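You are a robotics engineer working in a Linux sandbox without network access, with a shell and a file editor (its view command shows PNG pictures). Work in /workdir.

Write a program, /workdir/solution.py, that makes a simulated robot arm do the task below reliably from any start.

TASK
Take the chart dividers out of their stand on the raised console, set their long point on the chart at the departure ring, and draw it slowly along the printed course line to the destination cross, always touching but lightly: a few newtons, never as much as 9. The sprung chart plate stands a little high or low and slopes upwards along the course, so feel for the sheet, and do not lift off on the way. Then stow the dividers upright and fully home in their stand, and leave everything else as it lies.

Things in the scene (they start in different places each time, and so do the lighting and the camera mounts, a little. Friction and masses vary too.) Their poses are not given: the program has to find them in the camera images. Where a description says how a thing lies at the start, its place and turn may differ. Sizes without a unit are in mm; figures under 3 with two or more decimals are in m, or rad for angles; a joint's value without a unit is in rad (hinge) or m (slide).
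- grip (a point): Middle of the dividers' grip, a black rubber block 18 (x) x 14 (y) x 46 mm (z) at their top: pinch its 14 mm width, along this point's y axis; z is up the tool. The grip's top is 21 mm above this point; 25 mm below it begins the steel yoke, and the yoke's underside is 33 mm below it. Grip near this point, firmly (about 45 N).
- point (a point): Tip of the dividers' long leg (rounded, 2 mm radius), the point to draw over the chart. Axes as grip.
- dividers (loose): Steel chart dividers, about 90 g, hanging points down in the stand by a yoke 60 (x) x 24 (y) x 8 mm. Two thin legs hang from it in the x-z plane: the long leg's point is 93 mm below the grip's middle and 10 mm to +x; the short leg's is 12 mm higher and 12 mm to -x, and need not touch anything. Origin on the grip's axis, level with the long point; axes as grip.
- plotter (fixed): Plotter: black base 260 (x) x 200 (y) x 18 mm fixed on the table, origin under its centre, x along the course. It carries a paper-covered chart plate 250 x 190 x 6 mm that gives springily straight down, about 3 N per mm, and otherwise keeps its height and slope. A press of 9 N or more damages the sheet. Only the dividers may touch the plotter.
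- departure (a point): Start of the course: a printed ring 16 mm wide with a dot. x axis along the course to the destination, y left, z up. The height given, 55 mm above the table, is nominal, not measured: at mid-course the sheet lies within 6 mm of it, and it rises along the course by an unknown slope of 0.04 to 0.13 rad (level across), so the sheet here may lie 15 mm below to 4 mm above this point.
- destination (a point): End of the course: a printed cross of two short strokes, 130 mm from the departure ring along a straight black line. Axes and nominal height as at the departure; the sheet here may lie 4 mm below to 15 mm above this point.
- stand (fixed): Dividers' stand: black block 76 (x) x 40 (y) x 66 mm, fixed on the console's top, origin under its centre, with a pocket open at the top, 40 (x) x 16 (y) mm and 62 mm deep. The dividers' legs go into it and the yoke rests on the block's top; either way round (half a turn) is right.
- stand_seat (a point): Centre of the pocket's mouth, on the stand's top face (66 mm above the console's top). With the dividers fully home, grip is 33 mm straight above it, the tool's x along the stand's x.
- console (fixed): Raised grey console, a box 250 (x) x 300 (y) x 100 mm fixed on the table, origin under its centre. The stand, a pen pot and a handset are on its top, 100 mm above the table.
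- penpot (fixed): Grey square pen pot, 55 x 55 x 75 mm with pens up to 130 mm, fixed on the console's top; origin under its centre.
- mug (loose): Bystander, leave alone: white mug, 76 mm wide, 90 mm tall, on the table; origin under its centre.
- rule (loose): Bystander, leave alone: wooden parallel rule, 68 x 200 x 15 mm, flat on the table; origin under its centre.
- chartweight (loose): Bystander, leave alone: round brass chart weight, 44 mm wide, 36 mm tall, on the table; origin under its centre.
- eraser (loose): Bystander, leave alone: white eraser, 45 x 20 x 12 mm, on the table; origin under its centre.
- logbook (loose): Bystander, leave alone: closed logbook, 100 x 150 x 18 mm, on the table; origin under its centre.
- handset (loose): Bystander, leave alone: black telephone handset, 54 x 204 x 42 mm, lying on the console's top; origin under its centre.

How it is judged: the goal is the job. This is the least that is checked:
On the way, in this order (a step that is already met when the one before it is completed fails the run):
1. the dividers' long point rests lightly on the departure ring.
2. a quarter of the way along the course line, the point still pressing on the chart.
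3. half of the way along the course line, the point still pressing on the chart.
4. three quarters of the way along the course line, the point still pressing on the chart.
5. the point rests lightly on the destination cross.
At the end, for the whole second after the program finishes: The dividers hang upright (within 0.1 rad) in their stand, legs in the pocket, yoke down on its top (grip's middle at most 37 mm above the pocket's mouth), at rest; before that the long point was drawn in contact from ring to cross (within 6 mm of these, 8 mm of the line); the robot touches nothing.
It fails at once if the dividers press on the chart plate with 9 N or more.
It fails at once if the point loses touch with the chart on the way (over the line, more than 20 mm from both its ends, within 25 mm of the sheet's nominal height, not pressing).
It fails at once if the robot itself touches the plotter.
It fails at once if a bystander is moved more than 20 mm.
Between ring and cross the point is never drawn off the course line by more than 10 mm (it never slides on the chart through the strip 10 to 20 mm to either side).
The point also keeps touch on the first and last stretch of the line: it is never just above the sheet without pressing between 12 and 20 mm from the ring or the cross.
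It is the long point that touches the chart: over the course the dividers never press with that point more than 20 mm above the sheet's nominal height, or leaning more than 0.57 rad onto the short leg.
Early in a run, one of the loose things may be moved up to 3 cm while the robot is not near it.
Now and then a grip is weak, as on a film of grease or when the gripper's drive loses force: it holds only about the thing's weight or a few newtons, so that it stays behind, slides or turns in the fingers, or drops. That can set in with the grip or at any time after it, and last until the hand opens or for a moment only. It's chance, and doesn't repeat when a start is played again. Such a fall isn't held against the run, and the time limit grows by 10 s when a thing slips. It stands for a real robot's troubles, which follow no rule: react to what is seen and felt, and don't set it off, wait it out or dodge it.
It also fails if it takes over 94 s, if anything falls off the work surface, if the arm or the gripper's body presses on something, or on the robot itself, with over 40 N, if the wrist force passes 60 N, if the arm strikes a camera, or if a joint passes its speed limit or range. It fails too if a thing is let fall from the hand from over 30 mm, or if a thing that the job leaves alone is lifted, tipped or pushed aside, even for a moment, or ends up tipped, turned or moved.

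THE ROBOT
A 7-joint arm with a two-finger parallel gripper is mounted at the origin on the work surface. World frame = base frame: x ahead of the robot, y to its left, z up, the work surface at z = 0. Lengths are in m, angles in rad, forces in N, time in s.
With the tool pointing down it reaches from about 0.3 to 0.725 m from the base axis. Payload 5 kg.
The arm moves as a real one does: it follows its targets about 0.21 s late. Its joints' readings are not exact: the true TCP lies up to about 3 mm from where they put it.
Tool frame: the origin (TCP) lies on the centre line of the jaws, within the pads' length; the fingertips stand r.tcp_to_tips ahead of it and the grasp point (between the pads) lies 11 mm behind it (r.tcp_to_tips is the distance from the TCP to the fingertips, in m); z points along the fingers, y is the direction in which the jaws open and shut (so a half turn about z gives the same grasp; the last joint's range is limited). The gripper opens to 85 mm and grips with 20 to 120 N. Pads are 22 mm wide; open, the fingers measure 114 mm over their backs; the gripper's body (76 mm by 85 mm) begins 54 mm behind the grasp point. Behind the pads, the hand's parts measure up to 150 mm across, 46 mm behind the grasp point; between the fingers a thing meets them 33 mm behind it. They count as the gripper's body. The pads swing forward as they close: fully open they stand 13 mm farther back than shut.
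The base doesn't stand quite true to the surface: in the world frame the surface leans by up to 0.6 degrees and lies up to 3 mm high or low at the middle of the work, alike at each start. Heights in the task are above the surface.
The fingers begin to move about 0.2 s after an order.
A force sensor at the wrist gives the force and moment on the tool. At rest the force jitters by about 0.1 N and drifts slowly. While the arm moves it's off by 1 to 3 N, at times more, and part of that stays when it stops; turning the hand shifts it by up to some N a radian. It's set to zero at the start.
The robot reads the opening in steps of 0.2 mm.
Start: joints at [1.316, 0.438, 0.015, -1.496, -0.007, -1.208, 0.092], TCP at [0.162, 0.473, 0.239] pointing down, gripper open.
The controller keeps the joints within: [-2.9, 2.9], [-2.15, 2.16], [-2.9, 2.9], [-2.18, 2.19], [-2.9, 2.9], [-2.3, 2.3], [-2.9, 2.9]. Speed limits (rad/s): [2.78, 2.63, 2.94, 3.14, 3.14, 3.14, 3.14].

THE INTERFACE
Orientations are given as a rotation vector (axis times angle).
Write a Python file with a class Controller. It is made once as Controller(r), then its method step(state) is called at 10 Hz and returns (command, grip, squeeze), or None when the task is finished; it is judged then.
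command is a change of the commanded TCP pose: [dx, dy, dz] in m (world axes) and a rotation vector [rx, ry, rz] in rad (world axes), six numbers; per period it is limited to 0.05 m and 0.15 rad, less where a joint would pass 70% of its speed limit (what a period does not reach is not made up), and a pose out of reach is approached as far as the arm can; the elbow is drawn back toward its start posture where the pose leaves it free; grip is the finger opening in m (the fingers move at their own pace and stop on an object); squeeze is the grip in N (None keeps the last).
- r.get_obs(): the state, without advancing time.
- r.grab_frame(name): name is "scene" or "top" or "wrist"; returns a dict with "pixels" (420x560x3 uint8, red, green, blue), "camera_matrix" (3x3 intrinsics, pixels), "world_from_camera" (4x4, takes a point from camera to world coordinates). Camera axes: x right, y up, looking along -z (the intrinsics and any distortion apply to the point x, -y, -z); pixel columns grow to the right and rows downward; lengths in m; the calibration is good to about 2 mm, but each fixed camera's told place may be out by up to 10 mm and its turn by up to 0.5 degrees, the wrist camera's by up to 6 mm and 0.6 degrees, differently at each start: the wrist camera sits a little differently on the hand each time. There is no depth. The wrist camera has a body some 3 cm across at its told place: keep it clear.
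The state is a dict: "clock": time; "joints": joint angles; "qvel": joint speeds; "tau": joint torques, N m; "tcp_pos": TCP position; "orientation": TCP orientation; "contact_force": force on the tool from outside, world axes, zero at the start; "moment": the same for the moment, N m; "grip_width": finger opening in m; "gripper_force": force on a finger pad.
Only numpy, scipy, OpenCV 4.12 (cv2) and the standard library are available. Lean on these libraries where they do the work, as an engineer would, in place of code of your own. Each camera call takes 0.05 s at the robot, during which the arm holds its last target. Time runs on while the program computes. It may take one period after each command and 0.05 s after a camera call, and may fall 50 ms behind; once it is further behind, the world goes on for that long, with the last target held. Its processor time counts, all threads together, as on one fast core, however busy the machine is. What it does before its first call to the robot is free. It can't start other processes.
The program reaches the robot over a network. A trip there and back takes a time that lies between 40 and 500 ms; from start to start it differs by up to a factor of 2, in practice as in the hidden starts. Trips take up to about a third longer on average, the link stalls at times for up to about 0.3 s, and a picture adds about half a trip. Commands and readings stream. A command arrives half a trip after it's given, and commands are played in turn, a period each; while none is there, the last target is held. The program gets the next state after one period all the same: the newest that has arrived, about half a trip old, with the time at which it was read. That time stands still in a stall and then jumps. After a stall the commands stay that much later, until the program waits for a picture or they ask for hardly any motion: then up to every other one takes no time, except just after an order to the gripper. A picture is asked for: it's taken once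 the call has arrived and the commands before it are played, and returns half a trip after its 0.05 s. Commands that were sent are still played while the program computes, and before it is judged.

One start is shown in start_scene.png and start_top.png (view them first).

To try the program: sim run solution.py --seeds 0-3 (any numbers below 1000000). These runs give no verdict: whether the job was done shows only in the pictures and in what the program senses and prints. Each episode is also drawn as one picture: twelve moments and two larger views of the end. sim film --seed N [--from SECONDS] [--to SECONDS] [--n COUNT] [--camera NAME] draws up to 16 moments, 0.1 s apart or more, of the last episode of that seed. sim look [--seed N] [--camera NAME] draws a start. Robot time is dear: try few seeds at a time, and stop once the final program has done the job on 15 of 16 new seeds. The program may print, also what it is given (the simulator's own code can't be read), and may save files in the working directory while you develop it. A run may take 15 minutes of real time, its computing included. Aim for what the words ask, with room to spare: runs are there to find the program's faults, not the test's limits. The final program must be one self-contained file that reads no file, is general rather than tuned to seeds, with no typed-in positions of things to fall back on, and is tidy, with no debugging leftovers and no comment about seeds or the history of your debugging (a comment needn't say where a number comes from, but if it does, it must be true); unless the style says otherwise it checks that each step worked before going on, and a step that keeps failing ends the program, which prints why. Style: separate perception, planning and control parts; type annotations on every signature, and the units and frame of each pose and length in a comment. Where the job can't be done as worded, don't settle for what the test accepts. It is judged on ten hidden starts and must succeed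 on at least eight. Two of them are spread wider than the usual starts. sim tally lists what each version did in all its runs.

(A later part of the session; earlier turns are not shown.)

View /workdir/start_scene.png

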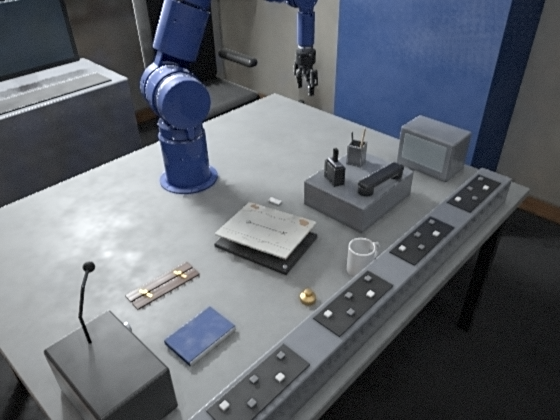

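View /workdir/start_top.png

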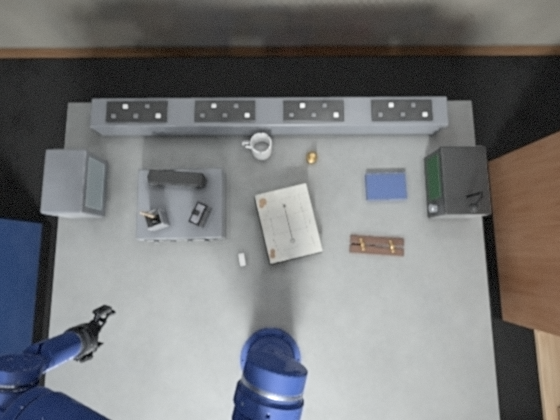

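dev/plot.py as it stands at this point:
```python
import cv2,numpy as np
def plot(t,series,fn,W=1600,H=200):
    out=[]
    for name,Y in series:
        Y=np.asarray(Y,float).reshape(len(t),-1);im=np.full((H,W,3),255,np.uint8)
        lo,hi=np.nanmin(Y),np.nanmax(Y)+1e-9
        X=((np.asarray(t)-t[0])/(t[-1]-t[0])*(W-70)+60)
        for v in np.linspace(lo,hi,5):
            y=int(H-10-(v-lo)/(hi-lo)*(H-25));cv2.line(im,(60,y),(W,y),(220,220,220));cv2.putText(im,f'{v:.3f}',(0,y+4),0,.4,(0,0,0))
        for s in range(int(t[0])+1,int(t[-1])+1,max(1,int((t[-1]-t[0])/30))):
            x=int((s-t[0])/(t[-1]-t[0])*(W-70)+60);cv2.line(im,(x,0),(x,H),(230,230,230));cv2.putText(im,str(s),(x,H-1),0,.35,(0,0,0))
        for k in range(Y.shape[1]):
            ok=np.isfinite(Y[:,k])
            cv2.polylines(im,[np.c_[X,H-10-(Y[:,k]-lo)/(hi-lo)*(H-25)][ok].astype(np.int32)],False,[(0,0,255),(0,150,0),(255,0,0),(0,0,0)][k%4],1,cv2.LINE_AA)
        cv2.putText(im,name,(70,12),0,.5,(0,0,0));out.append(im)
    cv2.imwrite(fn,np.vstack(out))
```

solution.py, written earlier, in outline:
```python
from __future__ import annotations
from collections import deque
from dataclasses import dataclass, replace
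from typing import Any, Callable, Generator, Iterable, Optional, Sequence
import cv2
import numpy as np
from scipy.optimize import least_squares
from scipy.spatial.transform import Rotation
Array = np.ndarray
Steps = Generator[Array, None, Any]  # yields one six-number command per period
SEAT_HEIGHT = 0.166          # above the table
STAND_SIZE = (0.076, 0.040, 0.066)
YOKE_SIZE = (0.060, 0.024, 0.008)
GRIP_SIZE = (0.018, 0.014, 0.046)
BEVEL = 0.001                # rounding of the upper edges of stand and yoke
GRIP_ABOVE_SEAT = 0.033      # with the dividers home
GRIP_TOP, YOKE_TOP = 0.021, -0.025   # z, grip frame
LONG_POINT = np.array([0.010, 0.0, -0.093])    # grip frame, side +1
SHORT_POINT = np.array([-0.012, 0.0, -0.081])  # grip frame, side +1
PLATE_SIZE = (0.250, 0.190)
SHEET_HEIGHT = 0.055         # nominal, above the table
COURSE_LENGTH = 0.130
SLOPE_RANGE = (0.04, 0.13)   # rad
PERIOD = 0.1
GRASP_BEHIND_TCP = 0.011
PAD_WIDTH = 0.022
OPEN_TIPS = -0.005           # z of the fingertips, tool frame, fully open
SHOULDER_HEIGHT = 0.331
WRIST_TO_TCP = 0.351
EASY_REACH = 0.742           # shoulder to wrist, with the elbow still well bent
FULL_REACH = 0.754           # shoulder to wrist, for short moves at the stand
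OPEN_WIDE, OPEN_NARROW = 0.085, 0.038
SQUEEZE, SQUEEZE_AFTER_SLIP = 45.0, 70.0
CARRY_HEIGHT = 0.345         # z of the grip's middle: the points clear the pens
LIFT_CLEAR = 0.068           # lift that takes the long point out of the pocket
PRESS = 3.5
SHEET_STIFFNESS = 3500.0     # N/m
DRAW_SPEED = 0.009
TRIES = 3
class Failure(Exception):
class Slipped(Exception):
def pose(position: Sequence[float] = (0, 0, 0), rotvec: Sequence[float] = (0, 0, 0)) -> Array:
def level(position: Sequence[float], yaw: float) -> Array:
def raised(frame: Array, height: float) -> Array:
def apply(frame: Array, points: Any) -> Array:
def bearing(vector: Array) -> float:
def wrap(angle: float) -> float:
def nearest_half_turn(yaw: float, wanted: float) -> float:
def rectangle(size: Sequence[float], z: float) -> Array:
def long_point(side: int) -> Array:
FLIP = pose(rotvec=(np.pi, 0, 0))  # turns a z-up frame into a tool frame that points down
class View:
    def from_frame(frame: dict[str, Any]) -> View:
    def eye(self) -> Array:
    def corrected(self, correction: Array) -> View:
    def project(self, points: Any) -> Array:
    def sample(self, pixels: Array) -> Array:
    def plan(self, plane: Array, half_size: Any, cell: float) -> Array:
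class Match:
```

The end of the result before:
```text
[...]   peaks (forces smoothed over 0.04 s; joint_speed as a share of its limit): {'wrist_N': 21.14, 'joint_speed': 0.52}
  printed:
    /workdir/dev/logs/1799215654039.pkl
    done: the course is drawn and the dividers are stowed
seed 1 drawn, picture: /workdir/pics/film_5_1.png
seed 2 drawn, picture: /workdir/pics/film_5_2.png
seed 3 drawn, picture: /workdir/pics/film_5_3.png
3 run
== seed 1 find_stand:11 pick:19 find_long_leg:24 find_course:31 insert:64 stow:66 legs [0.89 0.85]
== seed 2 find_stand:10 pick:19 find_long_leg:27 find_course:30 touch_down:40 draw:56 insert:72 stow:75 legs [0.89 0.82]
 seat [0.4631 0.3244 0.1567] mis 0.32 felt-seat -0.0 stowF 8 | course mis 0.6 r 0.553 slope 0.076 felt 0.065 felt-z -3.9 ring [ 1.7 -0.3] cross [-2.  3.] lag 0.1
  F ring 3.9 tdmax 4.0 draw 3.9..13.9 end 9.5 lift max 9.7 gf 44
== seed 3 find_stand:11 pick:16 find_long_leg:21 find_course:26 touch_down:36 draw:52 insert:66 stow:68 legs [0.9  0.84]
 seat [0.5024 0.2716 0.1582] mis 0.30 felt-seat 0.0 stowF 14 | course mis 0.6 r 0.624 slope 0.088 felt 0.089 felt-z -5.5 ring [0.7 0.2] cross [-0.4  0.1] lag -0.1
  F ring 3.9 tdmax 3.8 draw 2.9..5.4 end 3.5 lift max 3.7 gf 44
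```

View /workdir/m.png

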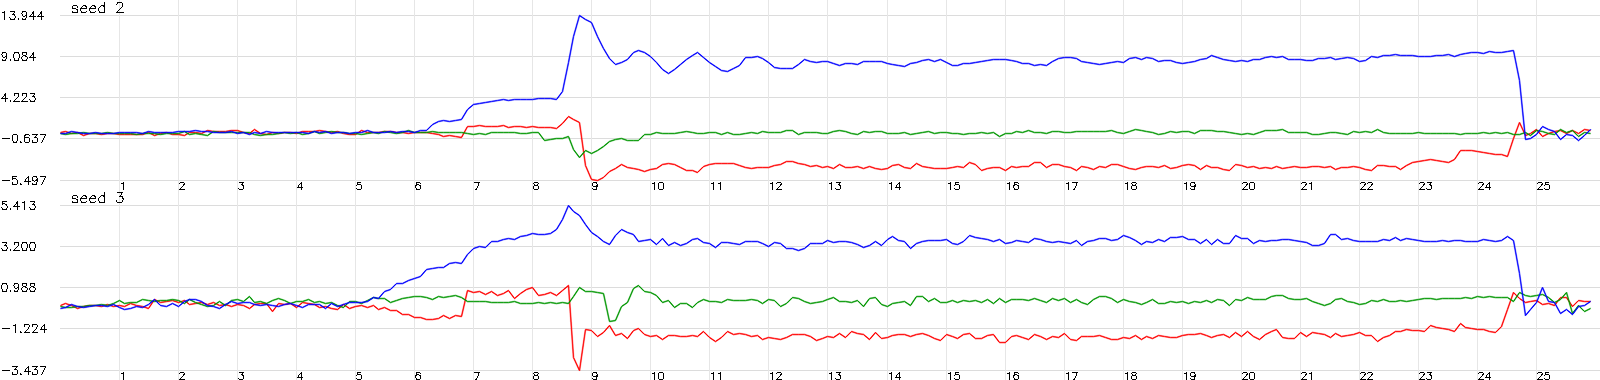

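```bash
cd /workdir; cat > dev/det.py <<'E'
import sys,pickle;sys.path[:0]=['.','dev']
from solution import *
from plot import plot
sd,t0,t1=sys.argv[1],float(sys.argv[2]),float(sys.argv[3])
fr,log,ev=pickle.load(open(f'dev/logs/s{sd}.pkl','rb'));L=[l for l in log if t0<l[0]['clock']<t1]
g=lambda k:np.array([s[k] for s,p in L]);P=np.array([p[:3,3] for s,p in L]);q=g('joints');tau=g('tau')
re=np.array([(Rotation.from_rotvec(s['orientation'])*Rotation.from_matrix(p[:3,:3]).inv()).as_rotvec() for s,p in L])
print(q[0].round(2),q[-1].round(2))
plot(g('clock'),[('z meas,cmd',np.c_[g('tcp_pos')[:,2],P[:,2]]*1000),('err',((g('tcp_pos')-P)*1000).clip(-5,5)),('roterr',re.clip(-.02,.02)*1000),('F',g('contact_force')),('qvel 2 4 6',g('qvel')[:,[1,3,5]].clip(-.06,.06)),('tau 2 4 6',(tau-tau[0])[:,[1,3,5]]),('tau 1 3 5 7',(tau-tau[0])[:,[0,2,4,6]])],sys.argv[4],H=180)
E
python3 dev/det.py 2 30 46 m.png; python3 dev/det.py 1 30 51 m2.png; python3 dev/det.py 3 26 42 m3.png
```

View /workdir/m.png

View /workdir/m2.png

View /workdir/m3.png

```text
[-0.32  0.37 -0.07 -1.82  0.04 -0.95  1.57] [-0.51  0.53  0.01 -1.69  0.13 -0.94  1.41]
[-0.14  0.46 -0.12 -1.65  0.06 -1.04  0.82] [-0.49  0.39  0.03 -1.43  0.04 -1.39  0.66]
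[-0.25  0.52  0.06 -1.6  -0.04 -1.03 -1.83] [-0.06  0.66 -0.03 -1.53 -0.11 -0.94 -1.67]
```

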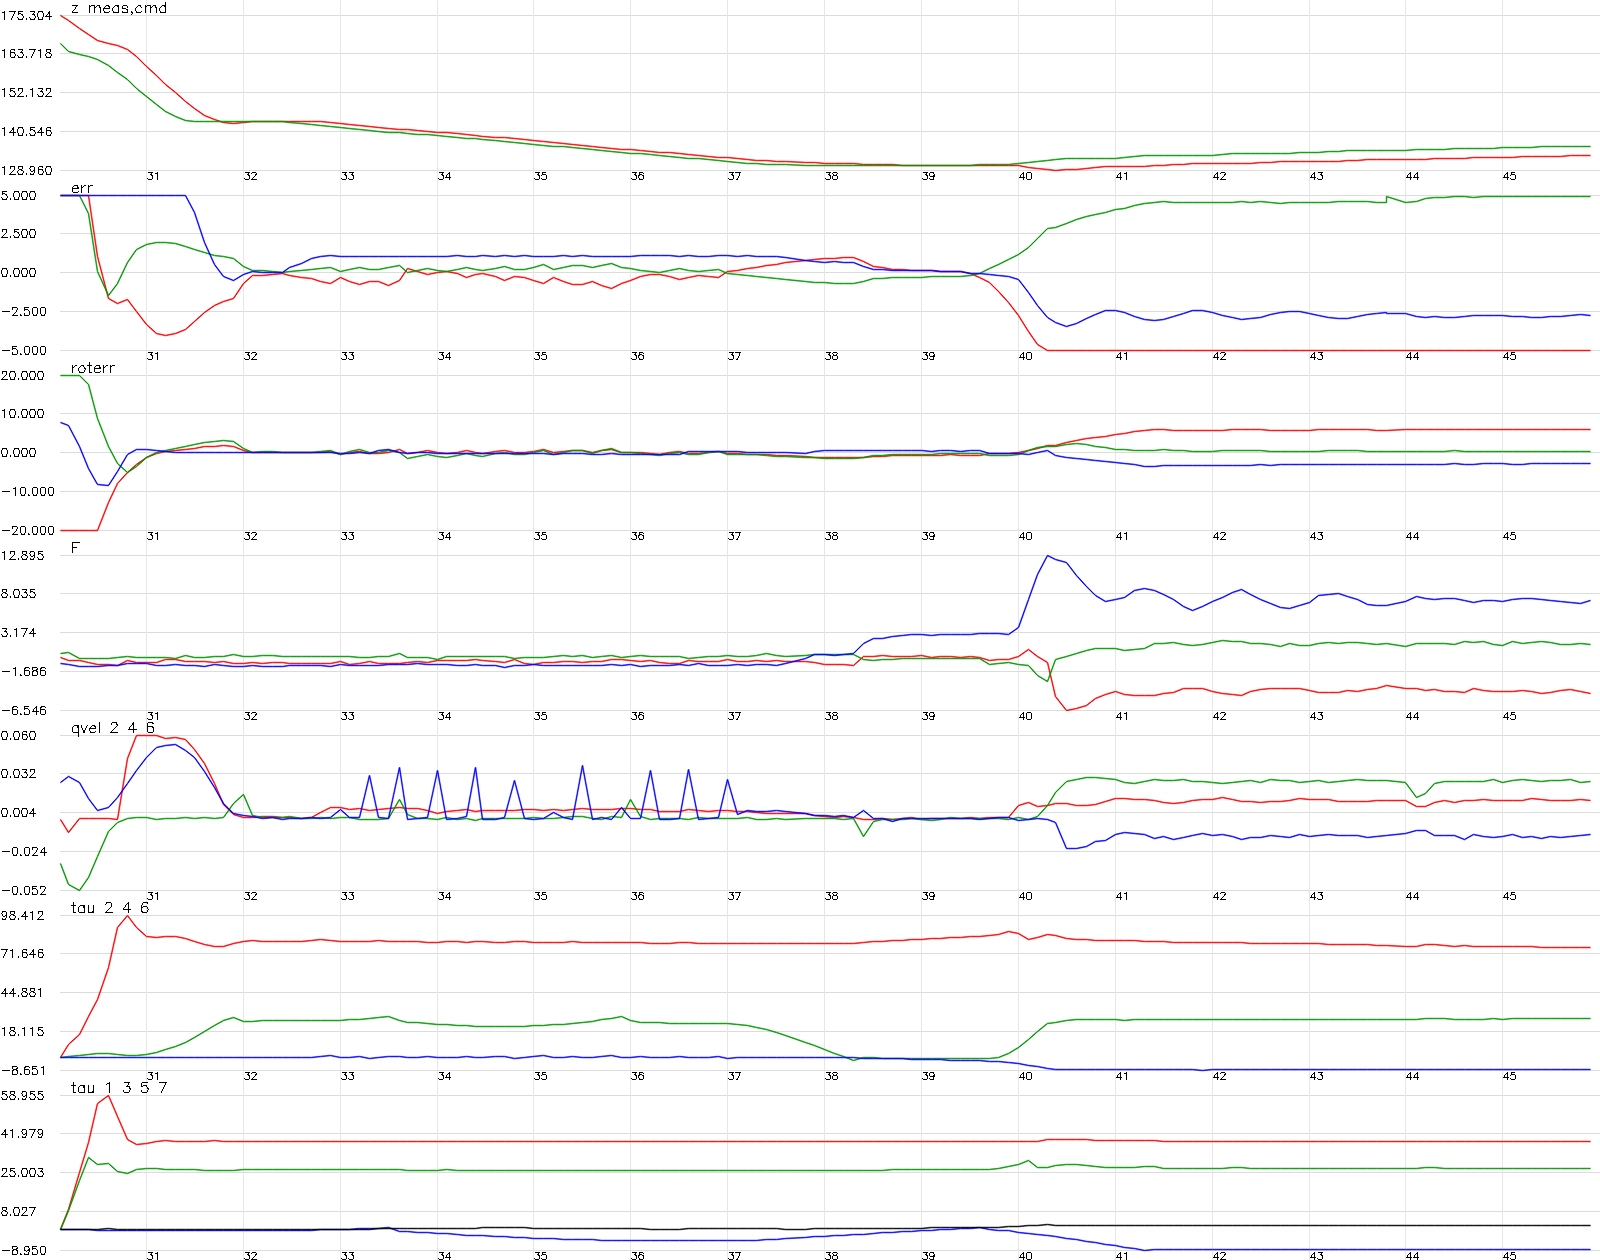

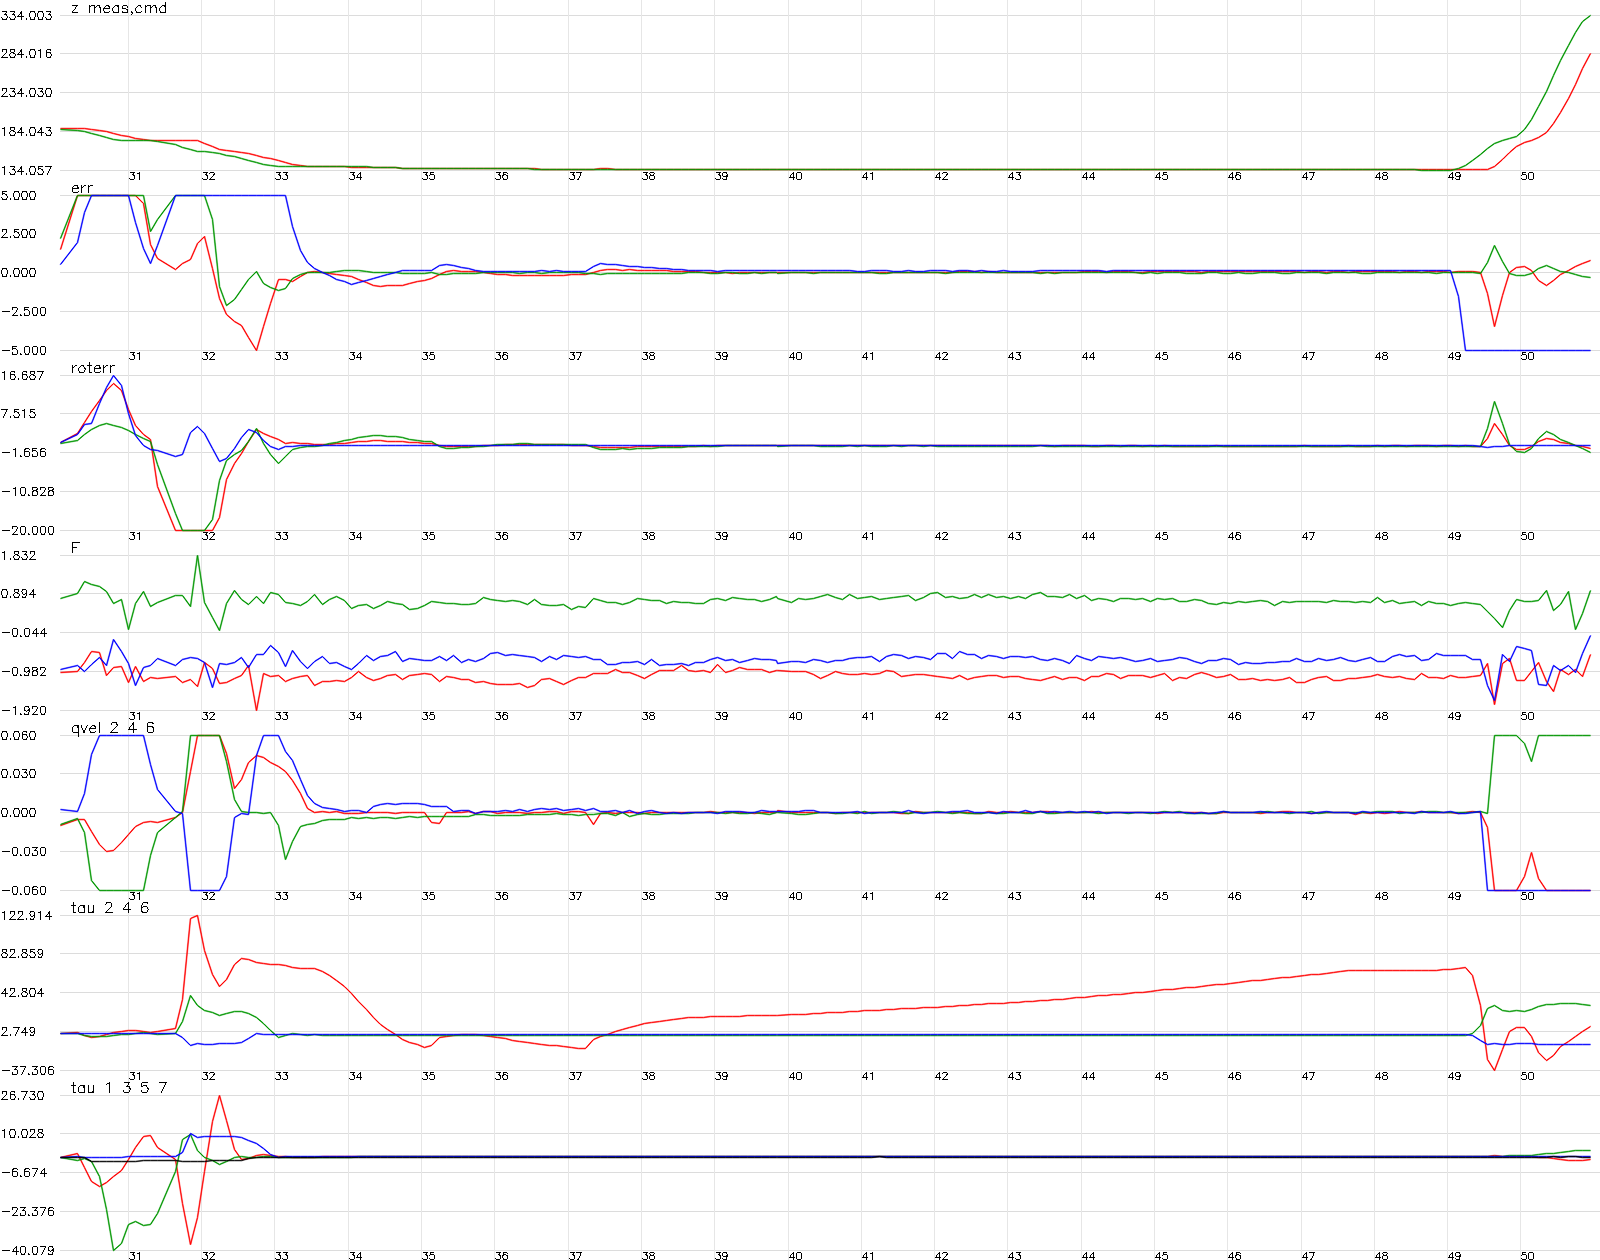

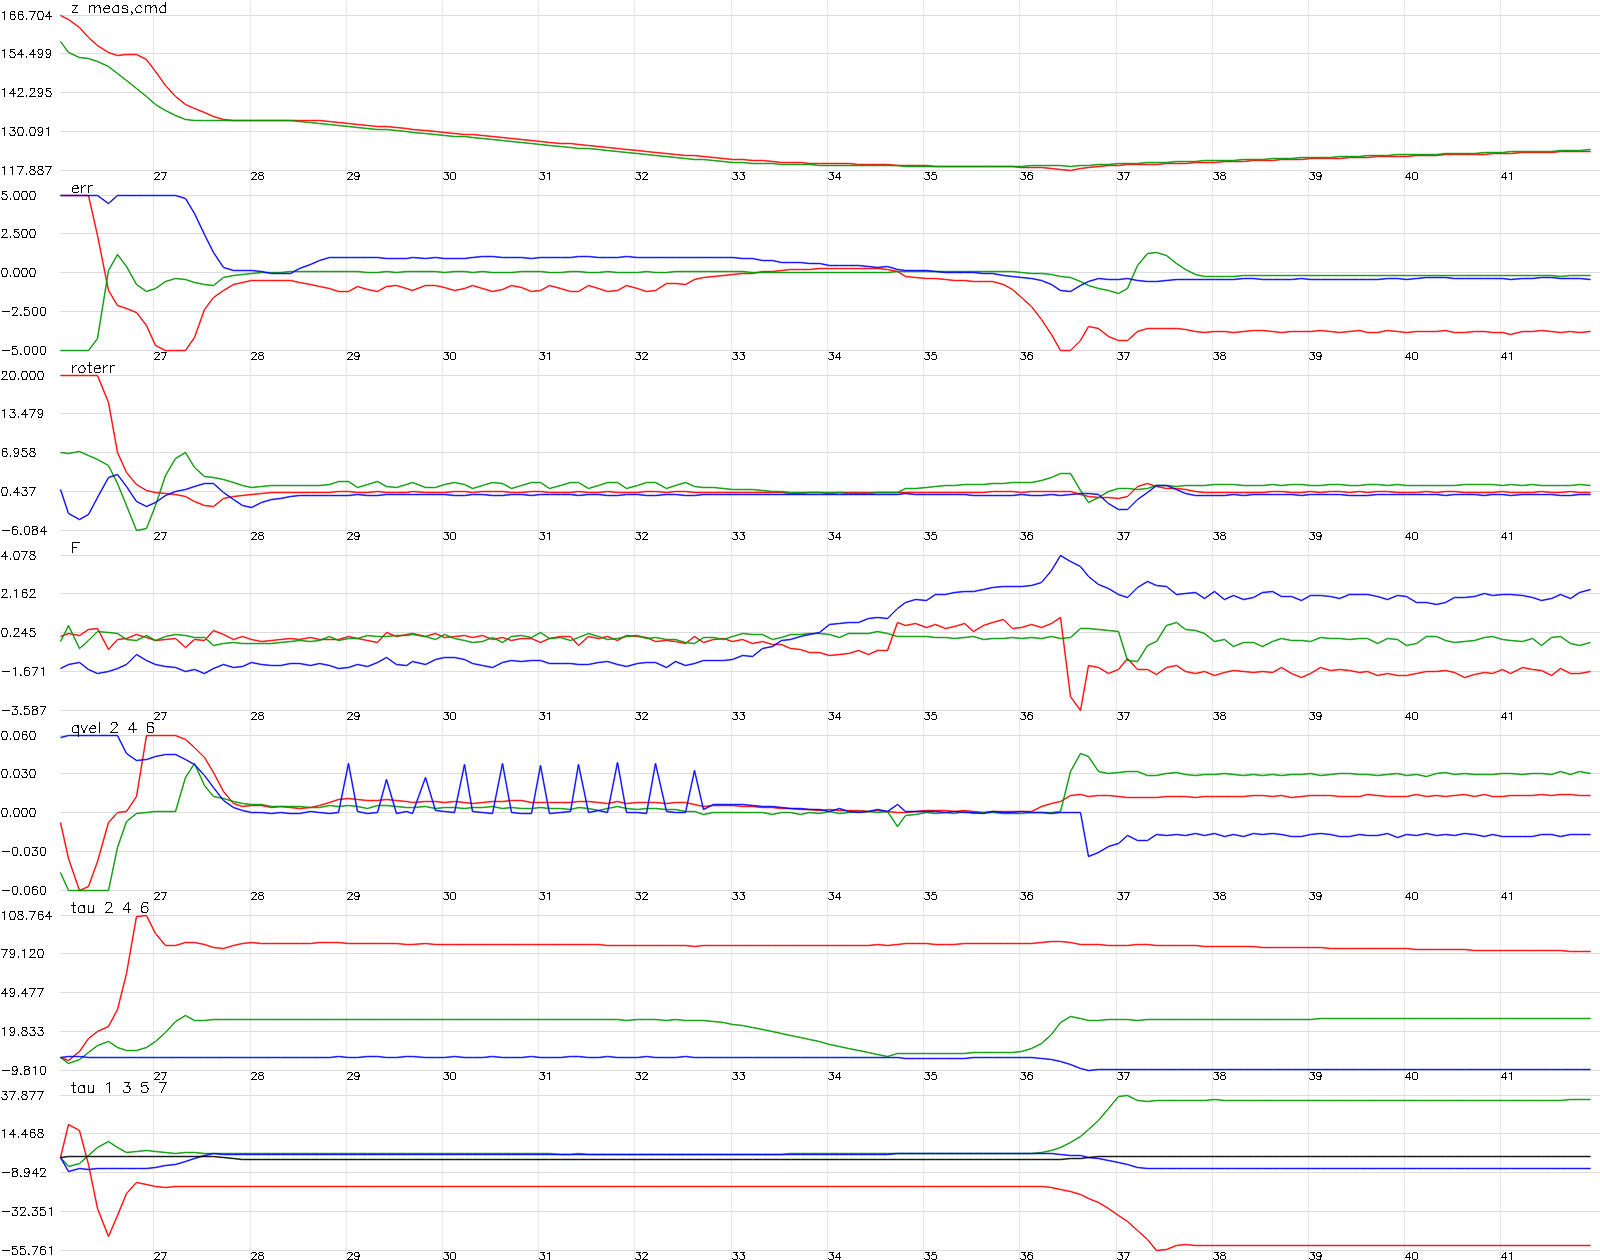

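```bash
cd /workdir; python3 dev/det.py 2 0 80 m.png; python3 - <<'E'
import sys,pickle;sys.path[:0]=['.','dev']
from solution import *
np.set_printoptions(precision=2,suppress=True,linewidth=220)
fr,log,ev=pickle.load(open(f'dev/logs/s2.pkl','rb'))
for s,p in log:
  if 39.2<s['clock']<41.6 or 54<s['clock']<57:print(round(s['clock'],2),(s['tcp_pos']-p[:3,3])*1000,(s['joints']-[-.45,.45,0,-1.8,.1,-.85,1.45])*1000,s['tau'],s['contact_force'])
E
```

View /workdir/m.png

```text
[ 1.32  0.44  0.02 -1.5  -0.01 -1.21  0.09] [ 0.63  0.57  0.1  -1.27 -0.05 -1.31  0.51]
39.3 [ 0.05 -0.24  0.07] [-29.91   2.35 -40.   -39.85  61.25 -16.4  -85.77] [-17.71  -7.59  12.38   1.68   4.19   3.25  -0.28] [ 0.13 -0.11  2.89]
39.4 [ 0.07 -0.27  0.09] [-29.96   2.32 -40.02 -39.81  61.27 -16.37 -85.77] [-17.72  -7.29  12.41   1.68   4.4    3.09  -0.23] [ 0.03 -0.06  2.97]
39.51 [-0.08 -0.2  -0.06] [-29.95   2.36 -40.01 -39.82  61.26 -16.37 -85.79] [-17.73  -6.95  12.46   1.66   4.64   2.91  -0.18] [ 0.21 -0.13  2.88]
39.6 [-0.34 -0.07 -0.09] [-29.93   2.3  -40.   -39.83  61.25 -16.38 -85.78] [-17.73  -6.67  12.49   1.66   4.84   2.76  -0.14] [ 0.07 -0.05  3.04]
39.7 [-0.68  0.28 -0.15] [-29.99   2.34 -40.04 -39.82  62.11 -16.38 -85.8 ] [-17.42  -6.38  12.54   1.77   3.86   2.57  -0.09] [-0.33 -0.86  3.  ]
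39.8 [-1.22  0.5  -0.2 ] [-30.02   2.34 -40.03 -39.81  62.09 -16.36 -85.78] [-17.4   -5.71  12.75   2.71   3.77   2.18  -0.03] [-0.25 -0.77  3.07]
39.9 [-1.91  0.81 -0.26] [-30.04   2.35 -40.03 -39.81  62.12 -16.35 -85.8 ] [-17.52  -3.21  13.47   5.09   3.4    1.53   0.12] [-0.27 -0.62  2.99]
40.0 [-2.79  1.16 -0.48] [-30.13   2.56 -40.03 -39.8   62.1  -16.37 -85.79] [-17.68  -4.54  14.7    9.36   2.9    0.61   0.32] [ 0.21 -0.88  3.83]
40.1 [-3.81  1.59 -1.28] [-30.21   3.74 -40.03 -39.76  62.13 -16.34 -85.8 ] [-17.8   -9.    16.22  15.06   2.36  -0.43   0.56] [ 1.07 -0.92  7.34]
40.2 [-4.64  2.2  -2.12] [-30.41   4.71 -39.34 -39.73  62.06 -16.36 -85.79] [-17.45  -7.32  13.25  20.53   1.98  -1.23   0.75] [ 0.11 -2.19 10.42]
40.3 [-5.32  2.83 -2.89] [-30.77   5.53 -38.37 -39.63  62.08 -16.32 -85.81] [-16.79  -5.36  13.    25.82   1.51  -2.29   1.01] [-0.59 -2.92 12.9 ]
40.38 [-5.64  2.89 -3.26] [-31.08   6.37 -38.12 -38.23  62.03 -16.53 -84.57] [-16.57  -6.4   14.25  26.49   1.04  -3.41   0.75] [-4.84 -0.17 12.32]
40.5 [-5.96  3.13 -3.46] [-31.4    7.67 -37.68 -35.85  62.06 -18.4  -83.75] [-16.64  -8.46  14.65  28.29   0.28  -3.13   0.81] [-6.55  0.17 11.98]
40.6 [-6.06  3.4  -3.29] [-31.68   8.69 -37.05 -33.14  62.08 -20.54 -82.86] [-16.66  -8.97  14.37  28.4   -0.4   -3.06   0.81] [-6.4   0.58 10.38]
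40.7 [-5.98  3.6  -2.99] [-31.97   9.58 -36.29 -30.31  62.07 -22.42 -81.96] [-16.91  -9.15  13.95  28.61  -1.11  -3.18   0.81] [-5.96  0.88  8.97]
40.8 [-5.78  3.77 -2.69] [-32.21  10.57 -35.53 -27.39  62.1  -24.08 -81.04] [-17.11  -9.23  13.66  28.59  -1.8   -3.32   0.8 ] [-5.07  1.11  7.78]
40.9 [-5.61  3.89 -2.46] [-32.52  11.62 -34.79 -24.54  62.07 -25.55 -80.24] [-17.27  -9.26  13.42  28.44  -2.47  -3.49   0.81] [-4.63  1.17  7.05]
41.0 [-5.46  4.05 -2.47] [-32.84  12.91 -33.98 -21.82  62.12 -26.79 -79.42] [-17.33  -9.48  13.31  28.38  -3.1   -3.53   0.81] [-4.22  1.11  7.29]
41.1 [-5.38  4.16 -2.58] [-33.19  14.27 -33.28 -19.16  62.09 -27.98 -78.62] [-17.34  -9.66  13.33  28.33  -3.71  -3.52   0.81] [-4.6   0.96  7.62]
41.2 [-5.38  4.32 -2.84] [-33.54  15.69 -32.58 -16.62  62.09 -29.2  -77.87] [-17.28  -9.83  13.41  28.42  -4.33  -3.42   0.81] [-4.76  1.06  8.48]
41.3 [-5.37  4.46 -3.04] [-33.97  17.05 -31.83 -14.04  62.08 -30.45 -77.04] [-17.22 -10.05  13.5   28.54  -4.97  -3.3    0.81] [-4.79  1.13  8.7 ]
41.4 [-5.37  4.52 -3.11] [-34.36  18.36 -31.08 -11.4   61.68 -31.79 -76.24] [-17.29 -10.28  13.46  28.71  -4.55  -3.19   0.8 ] [-4.78  1.85  8.5 ]
41.5 [-5.4   4.56 -3.03] [-34.69  19.61 -30.18  -8.75  60.83 -33.26 -75.38] [-17.61 -10.58  12.97  28.79  -4.66  -3.24   0.81] [-4.53  1.82  7.98]
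54.1 [-3.46  4.19 -2.85] [ -96.09  191.64   94.73  343.82  -36.38 -205.61   36.67] [-17.49 -23.33  13.1   29.95  -4.85  -3.37   0.81] [-4.16  1.76  8.27]
54.2 [-2.77  3.85 -2.8 ] [ -96.52  192.92   95.68  346.41  -37.21 -206.86   37.44] [-17.46 -23.63  13.06  29.79  -4.85  -3.34   0.81] [-4.53  1.86  8.12]
54.3 [-2.14  3.62 -2.74] [ -96.85  193.92   96.54  348.54  -37.88 -207.89   38.12] [-17.45 -23.84  13.    29.65  -4.85  -3.5    0.81] [-4.03  1.61  8.11]
54.4 [-1.67  3.39 -2.7 ] [ -97.26  194.71   97.34  350.21  -38.53 -208.68   38.66] [-17.69 -23.76  13.19  29.6   -4.86  -3.59   0.82] [-3.67  1.53  8.08]
54.5 [-1.3   3.27 -2.68] [ -97.57  195.23   98.09  351.32  -39.09 -209.18   39.13] [-17.41 -24.29  12.9   29.35  -4.84  -3.56   0.81] [-3.62  1.61  8.06]
54.6 [-1.02  3.12 -2.65] [ -97.93  195.46   98.68  351.87  -39.49 -209.17   39.44] [-17.37 -23.91  12.81  29.24  -4.83  -3.76   0.82] [-3.51  1.4   7.99]
54.7 [-0.97  3.09 -2.63] [ -98.13  195.47   99.04  351.96  -39.77 -209.21   39.69] [-17.46 -23.69  12.94  29.38  -4.85  -3.83   0.82] [-3.41  1.38  7.99]
54.8 [-0.93  3.07 -2.64] [ -98.33  195.45   99.36  351.96  -39.99 -209.22   39.85] [-17.52 -23.97  12.98  29.28  -4.85  -3.82   0.81] [-3.48  1.47  8.13]
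54.9 [-0.9   3.07 -2.66] [ -98.5   195.48   99.65  351.98  -40.17 -209.22   40.03] [-17.53 -24.3   13.01  29.05  -4.85  -3.79   0.82] [-3.59  1.52  8.13]
55.0 [-0.86  3.04 -2.66] [ -98.66  195.43   99.91  351.99  -40.36 -209.22   40.14] [-17.52 -24.7   13.03  28.79  -4.86  -3.76   0.8 ] [-3.7   1.58  8.21]
55.1 [-0.84  3.01 -2.66] [ -98.83  195.45  100.14  351.98  -40.52 -209.17   40.29] [-17.52 -25.17  13.04  28.54  -4.87  -3.74   0.82] [-3.38  1.38  8.06]
55.21 [-0.78  3.03 -2.69] [ -98.97  195.48  100.46  352.    -40.72 -209.15   40.34] [-17.56 -25.67  12.86  28.28  -4.83  -3.73   0.84] [-2.43  0.89  8.28]
55.3 [-0.75  2.99 -2.7 ] [ -99.14  195.45  100.69  352.    -40.88 -209.12   40.47] [-17.57 -26.1   12.84  28.08  -4.82  -3.72   0.82] [-2.46  0.99  8.41]
55.4 [-0.74  3.   -2.73] [ -99.26  195.45  100.92  352.01  -41.02 -209.18   40.61] [-17.54 -26.47  12.9   27.84  -4.83  -3.69   0.83] [-2.45  0.97  8.49]
55.5 [-0.73  2.97 -2.74] [ -99.42  195.46  101.11  352.02  -41.13 -209.17   40.69] [-17.55 -26.89  12.91  27.63  -4.83  -3.68   0.82] [-2.54  1.05  8.43]
55.6 [-0.71  2.98 -2.74] [ -99.55  195.47  101.34  352.01  -41.29 -209.19   40.8 ] [-17.55 -27.38  12.93  27.45  -4.83  -3.67   0.82] [-2.57  1.15  8.38]
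55.7 [-0.68  2.97 -2.74] [ -99.64  195.42  101.52  352.02  -41.42 -209.19   40.9 ] [-17.54 -27.89  12.94  27.29  -4.83  -3.69   0.83] [-2.78  1.19  8.54]
55.8 [-0.67  2.96 -4.48] [ -99.78  195.45  101.71  352.01  -41.53 -209.18   41.01] [-17.54 -28.28  12.95  27.11  -4.83  -3.69   0.82] [-2.82  1.22  8.45]
55.9 [-0.66  2.94 -9.  ] [ -99.91  195.43  101.89  352.02  -41.66 -209.2    41.11] [-17.55 -28.61  12.95  26.92  -4.84  -3.68   0.83] [-2.89  1.16  8.52]
56.0 [ -0.64   2.93 -15.43] [-100.02  195.45  102.07  352.    -41.79 -209.17   41.22] [-17.61 -31.13  13.01  27.31  -4.84  -3.93   0.83] [-3.04  1.36  8.56]
56.1 [ -0.76   3.02 -22.78] [-100.15  195.47  102.31  352.03  -41.91 -209.68   41.48] [-17.76 -44.71  13.16  30.85  -4.81  -4.8    0.84] [-1.22  0.31  8.69]
56.2 [ -0.96   3.18 -29.47] [-100.4   195.47  102.81  354.31  -42.19 -213.95   41.96] [-17.92 -76.31  12.98  29.25  -4.74  -5.8    0.87] [ 0.55 -0.46  5.19]
56.3 [ -1.97   3.6  -34.32] [-100.77  195.29  103.65  359.15  -43.29 -224.64   43.47] [ -18.05 -129.08   12.44   33.27   -5.29   -5.63    0.84] [-0.75  0.31 -1.8 ]
56.4 [ -2.41   3.05 -33.16] [-101.41  189.5   104.73  367.42  -45.92 -240.84   45.44] [ -17.75 -134.21   12.24   33.48   -5.07   -5.31    0.85] [-0.74 -0.03 -1.71]
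56.5 [ -0.96   1.6  -24.96] [-102.17  177.29  105.84  378.03  -47.76 -257.44   47.4 ] [ -17.76 -109.95   12.61   30.69   -5.05   -5.28    0.86] [-0.06  0.29 -1.21]
56.6 [  0.09   0.56 -18.16] [-102.94  164.74  107.04  387.79  -49.13 -274.02   49.29] [-17.84 -93.2   12.78  29.9   -5.04  -5.16   0.84] [-0.86  0.59 -0.24]
56.7 [  0.44   0.17 -19.44] [-103.63  155.95  108.29  395.7   -50.13 -288.35   50.96] [-17.68 -90.47  12.51  29.63  -5.05  -5.02   0.85] [-0.61  0.21 -0.57]
56.8 [  0.4    0.07 -28.  ] [-104.22  151.19  109.33  401.35  -50.85 -298.73   52.2 ] [-17.6  -95.93  12.35  30.11  -5.07  -5.09   0.86] [-0.37 -0.03 -0.87]
56.9 [ -0.08   0.2  -41.52] [-104.72  148.64  110.11  405.47  -51.41 -307.25   53.26] [ -18.02 -108.89   12.88   33.18   -5.12   -5.36    0.85] [-0.14  0.42 -1.81]
```

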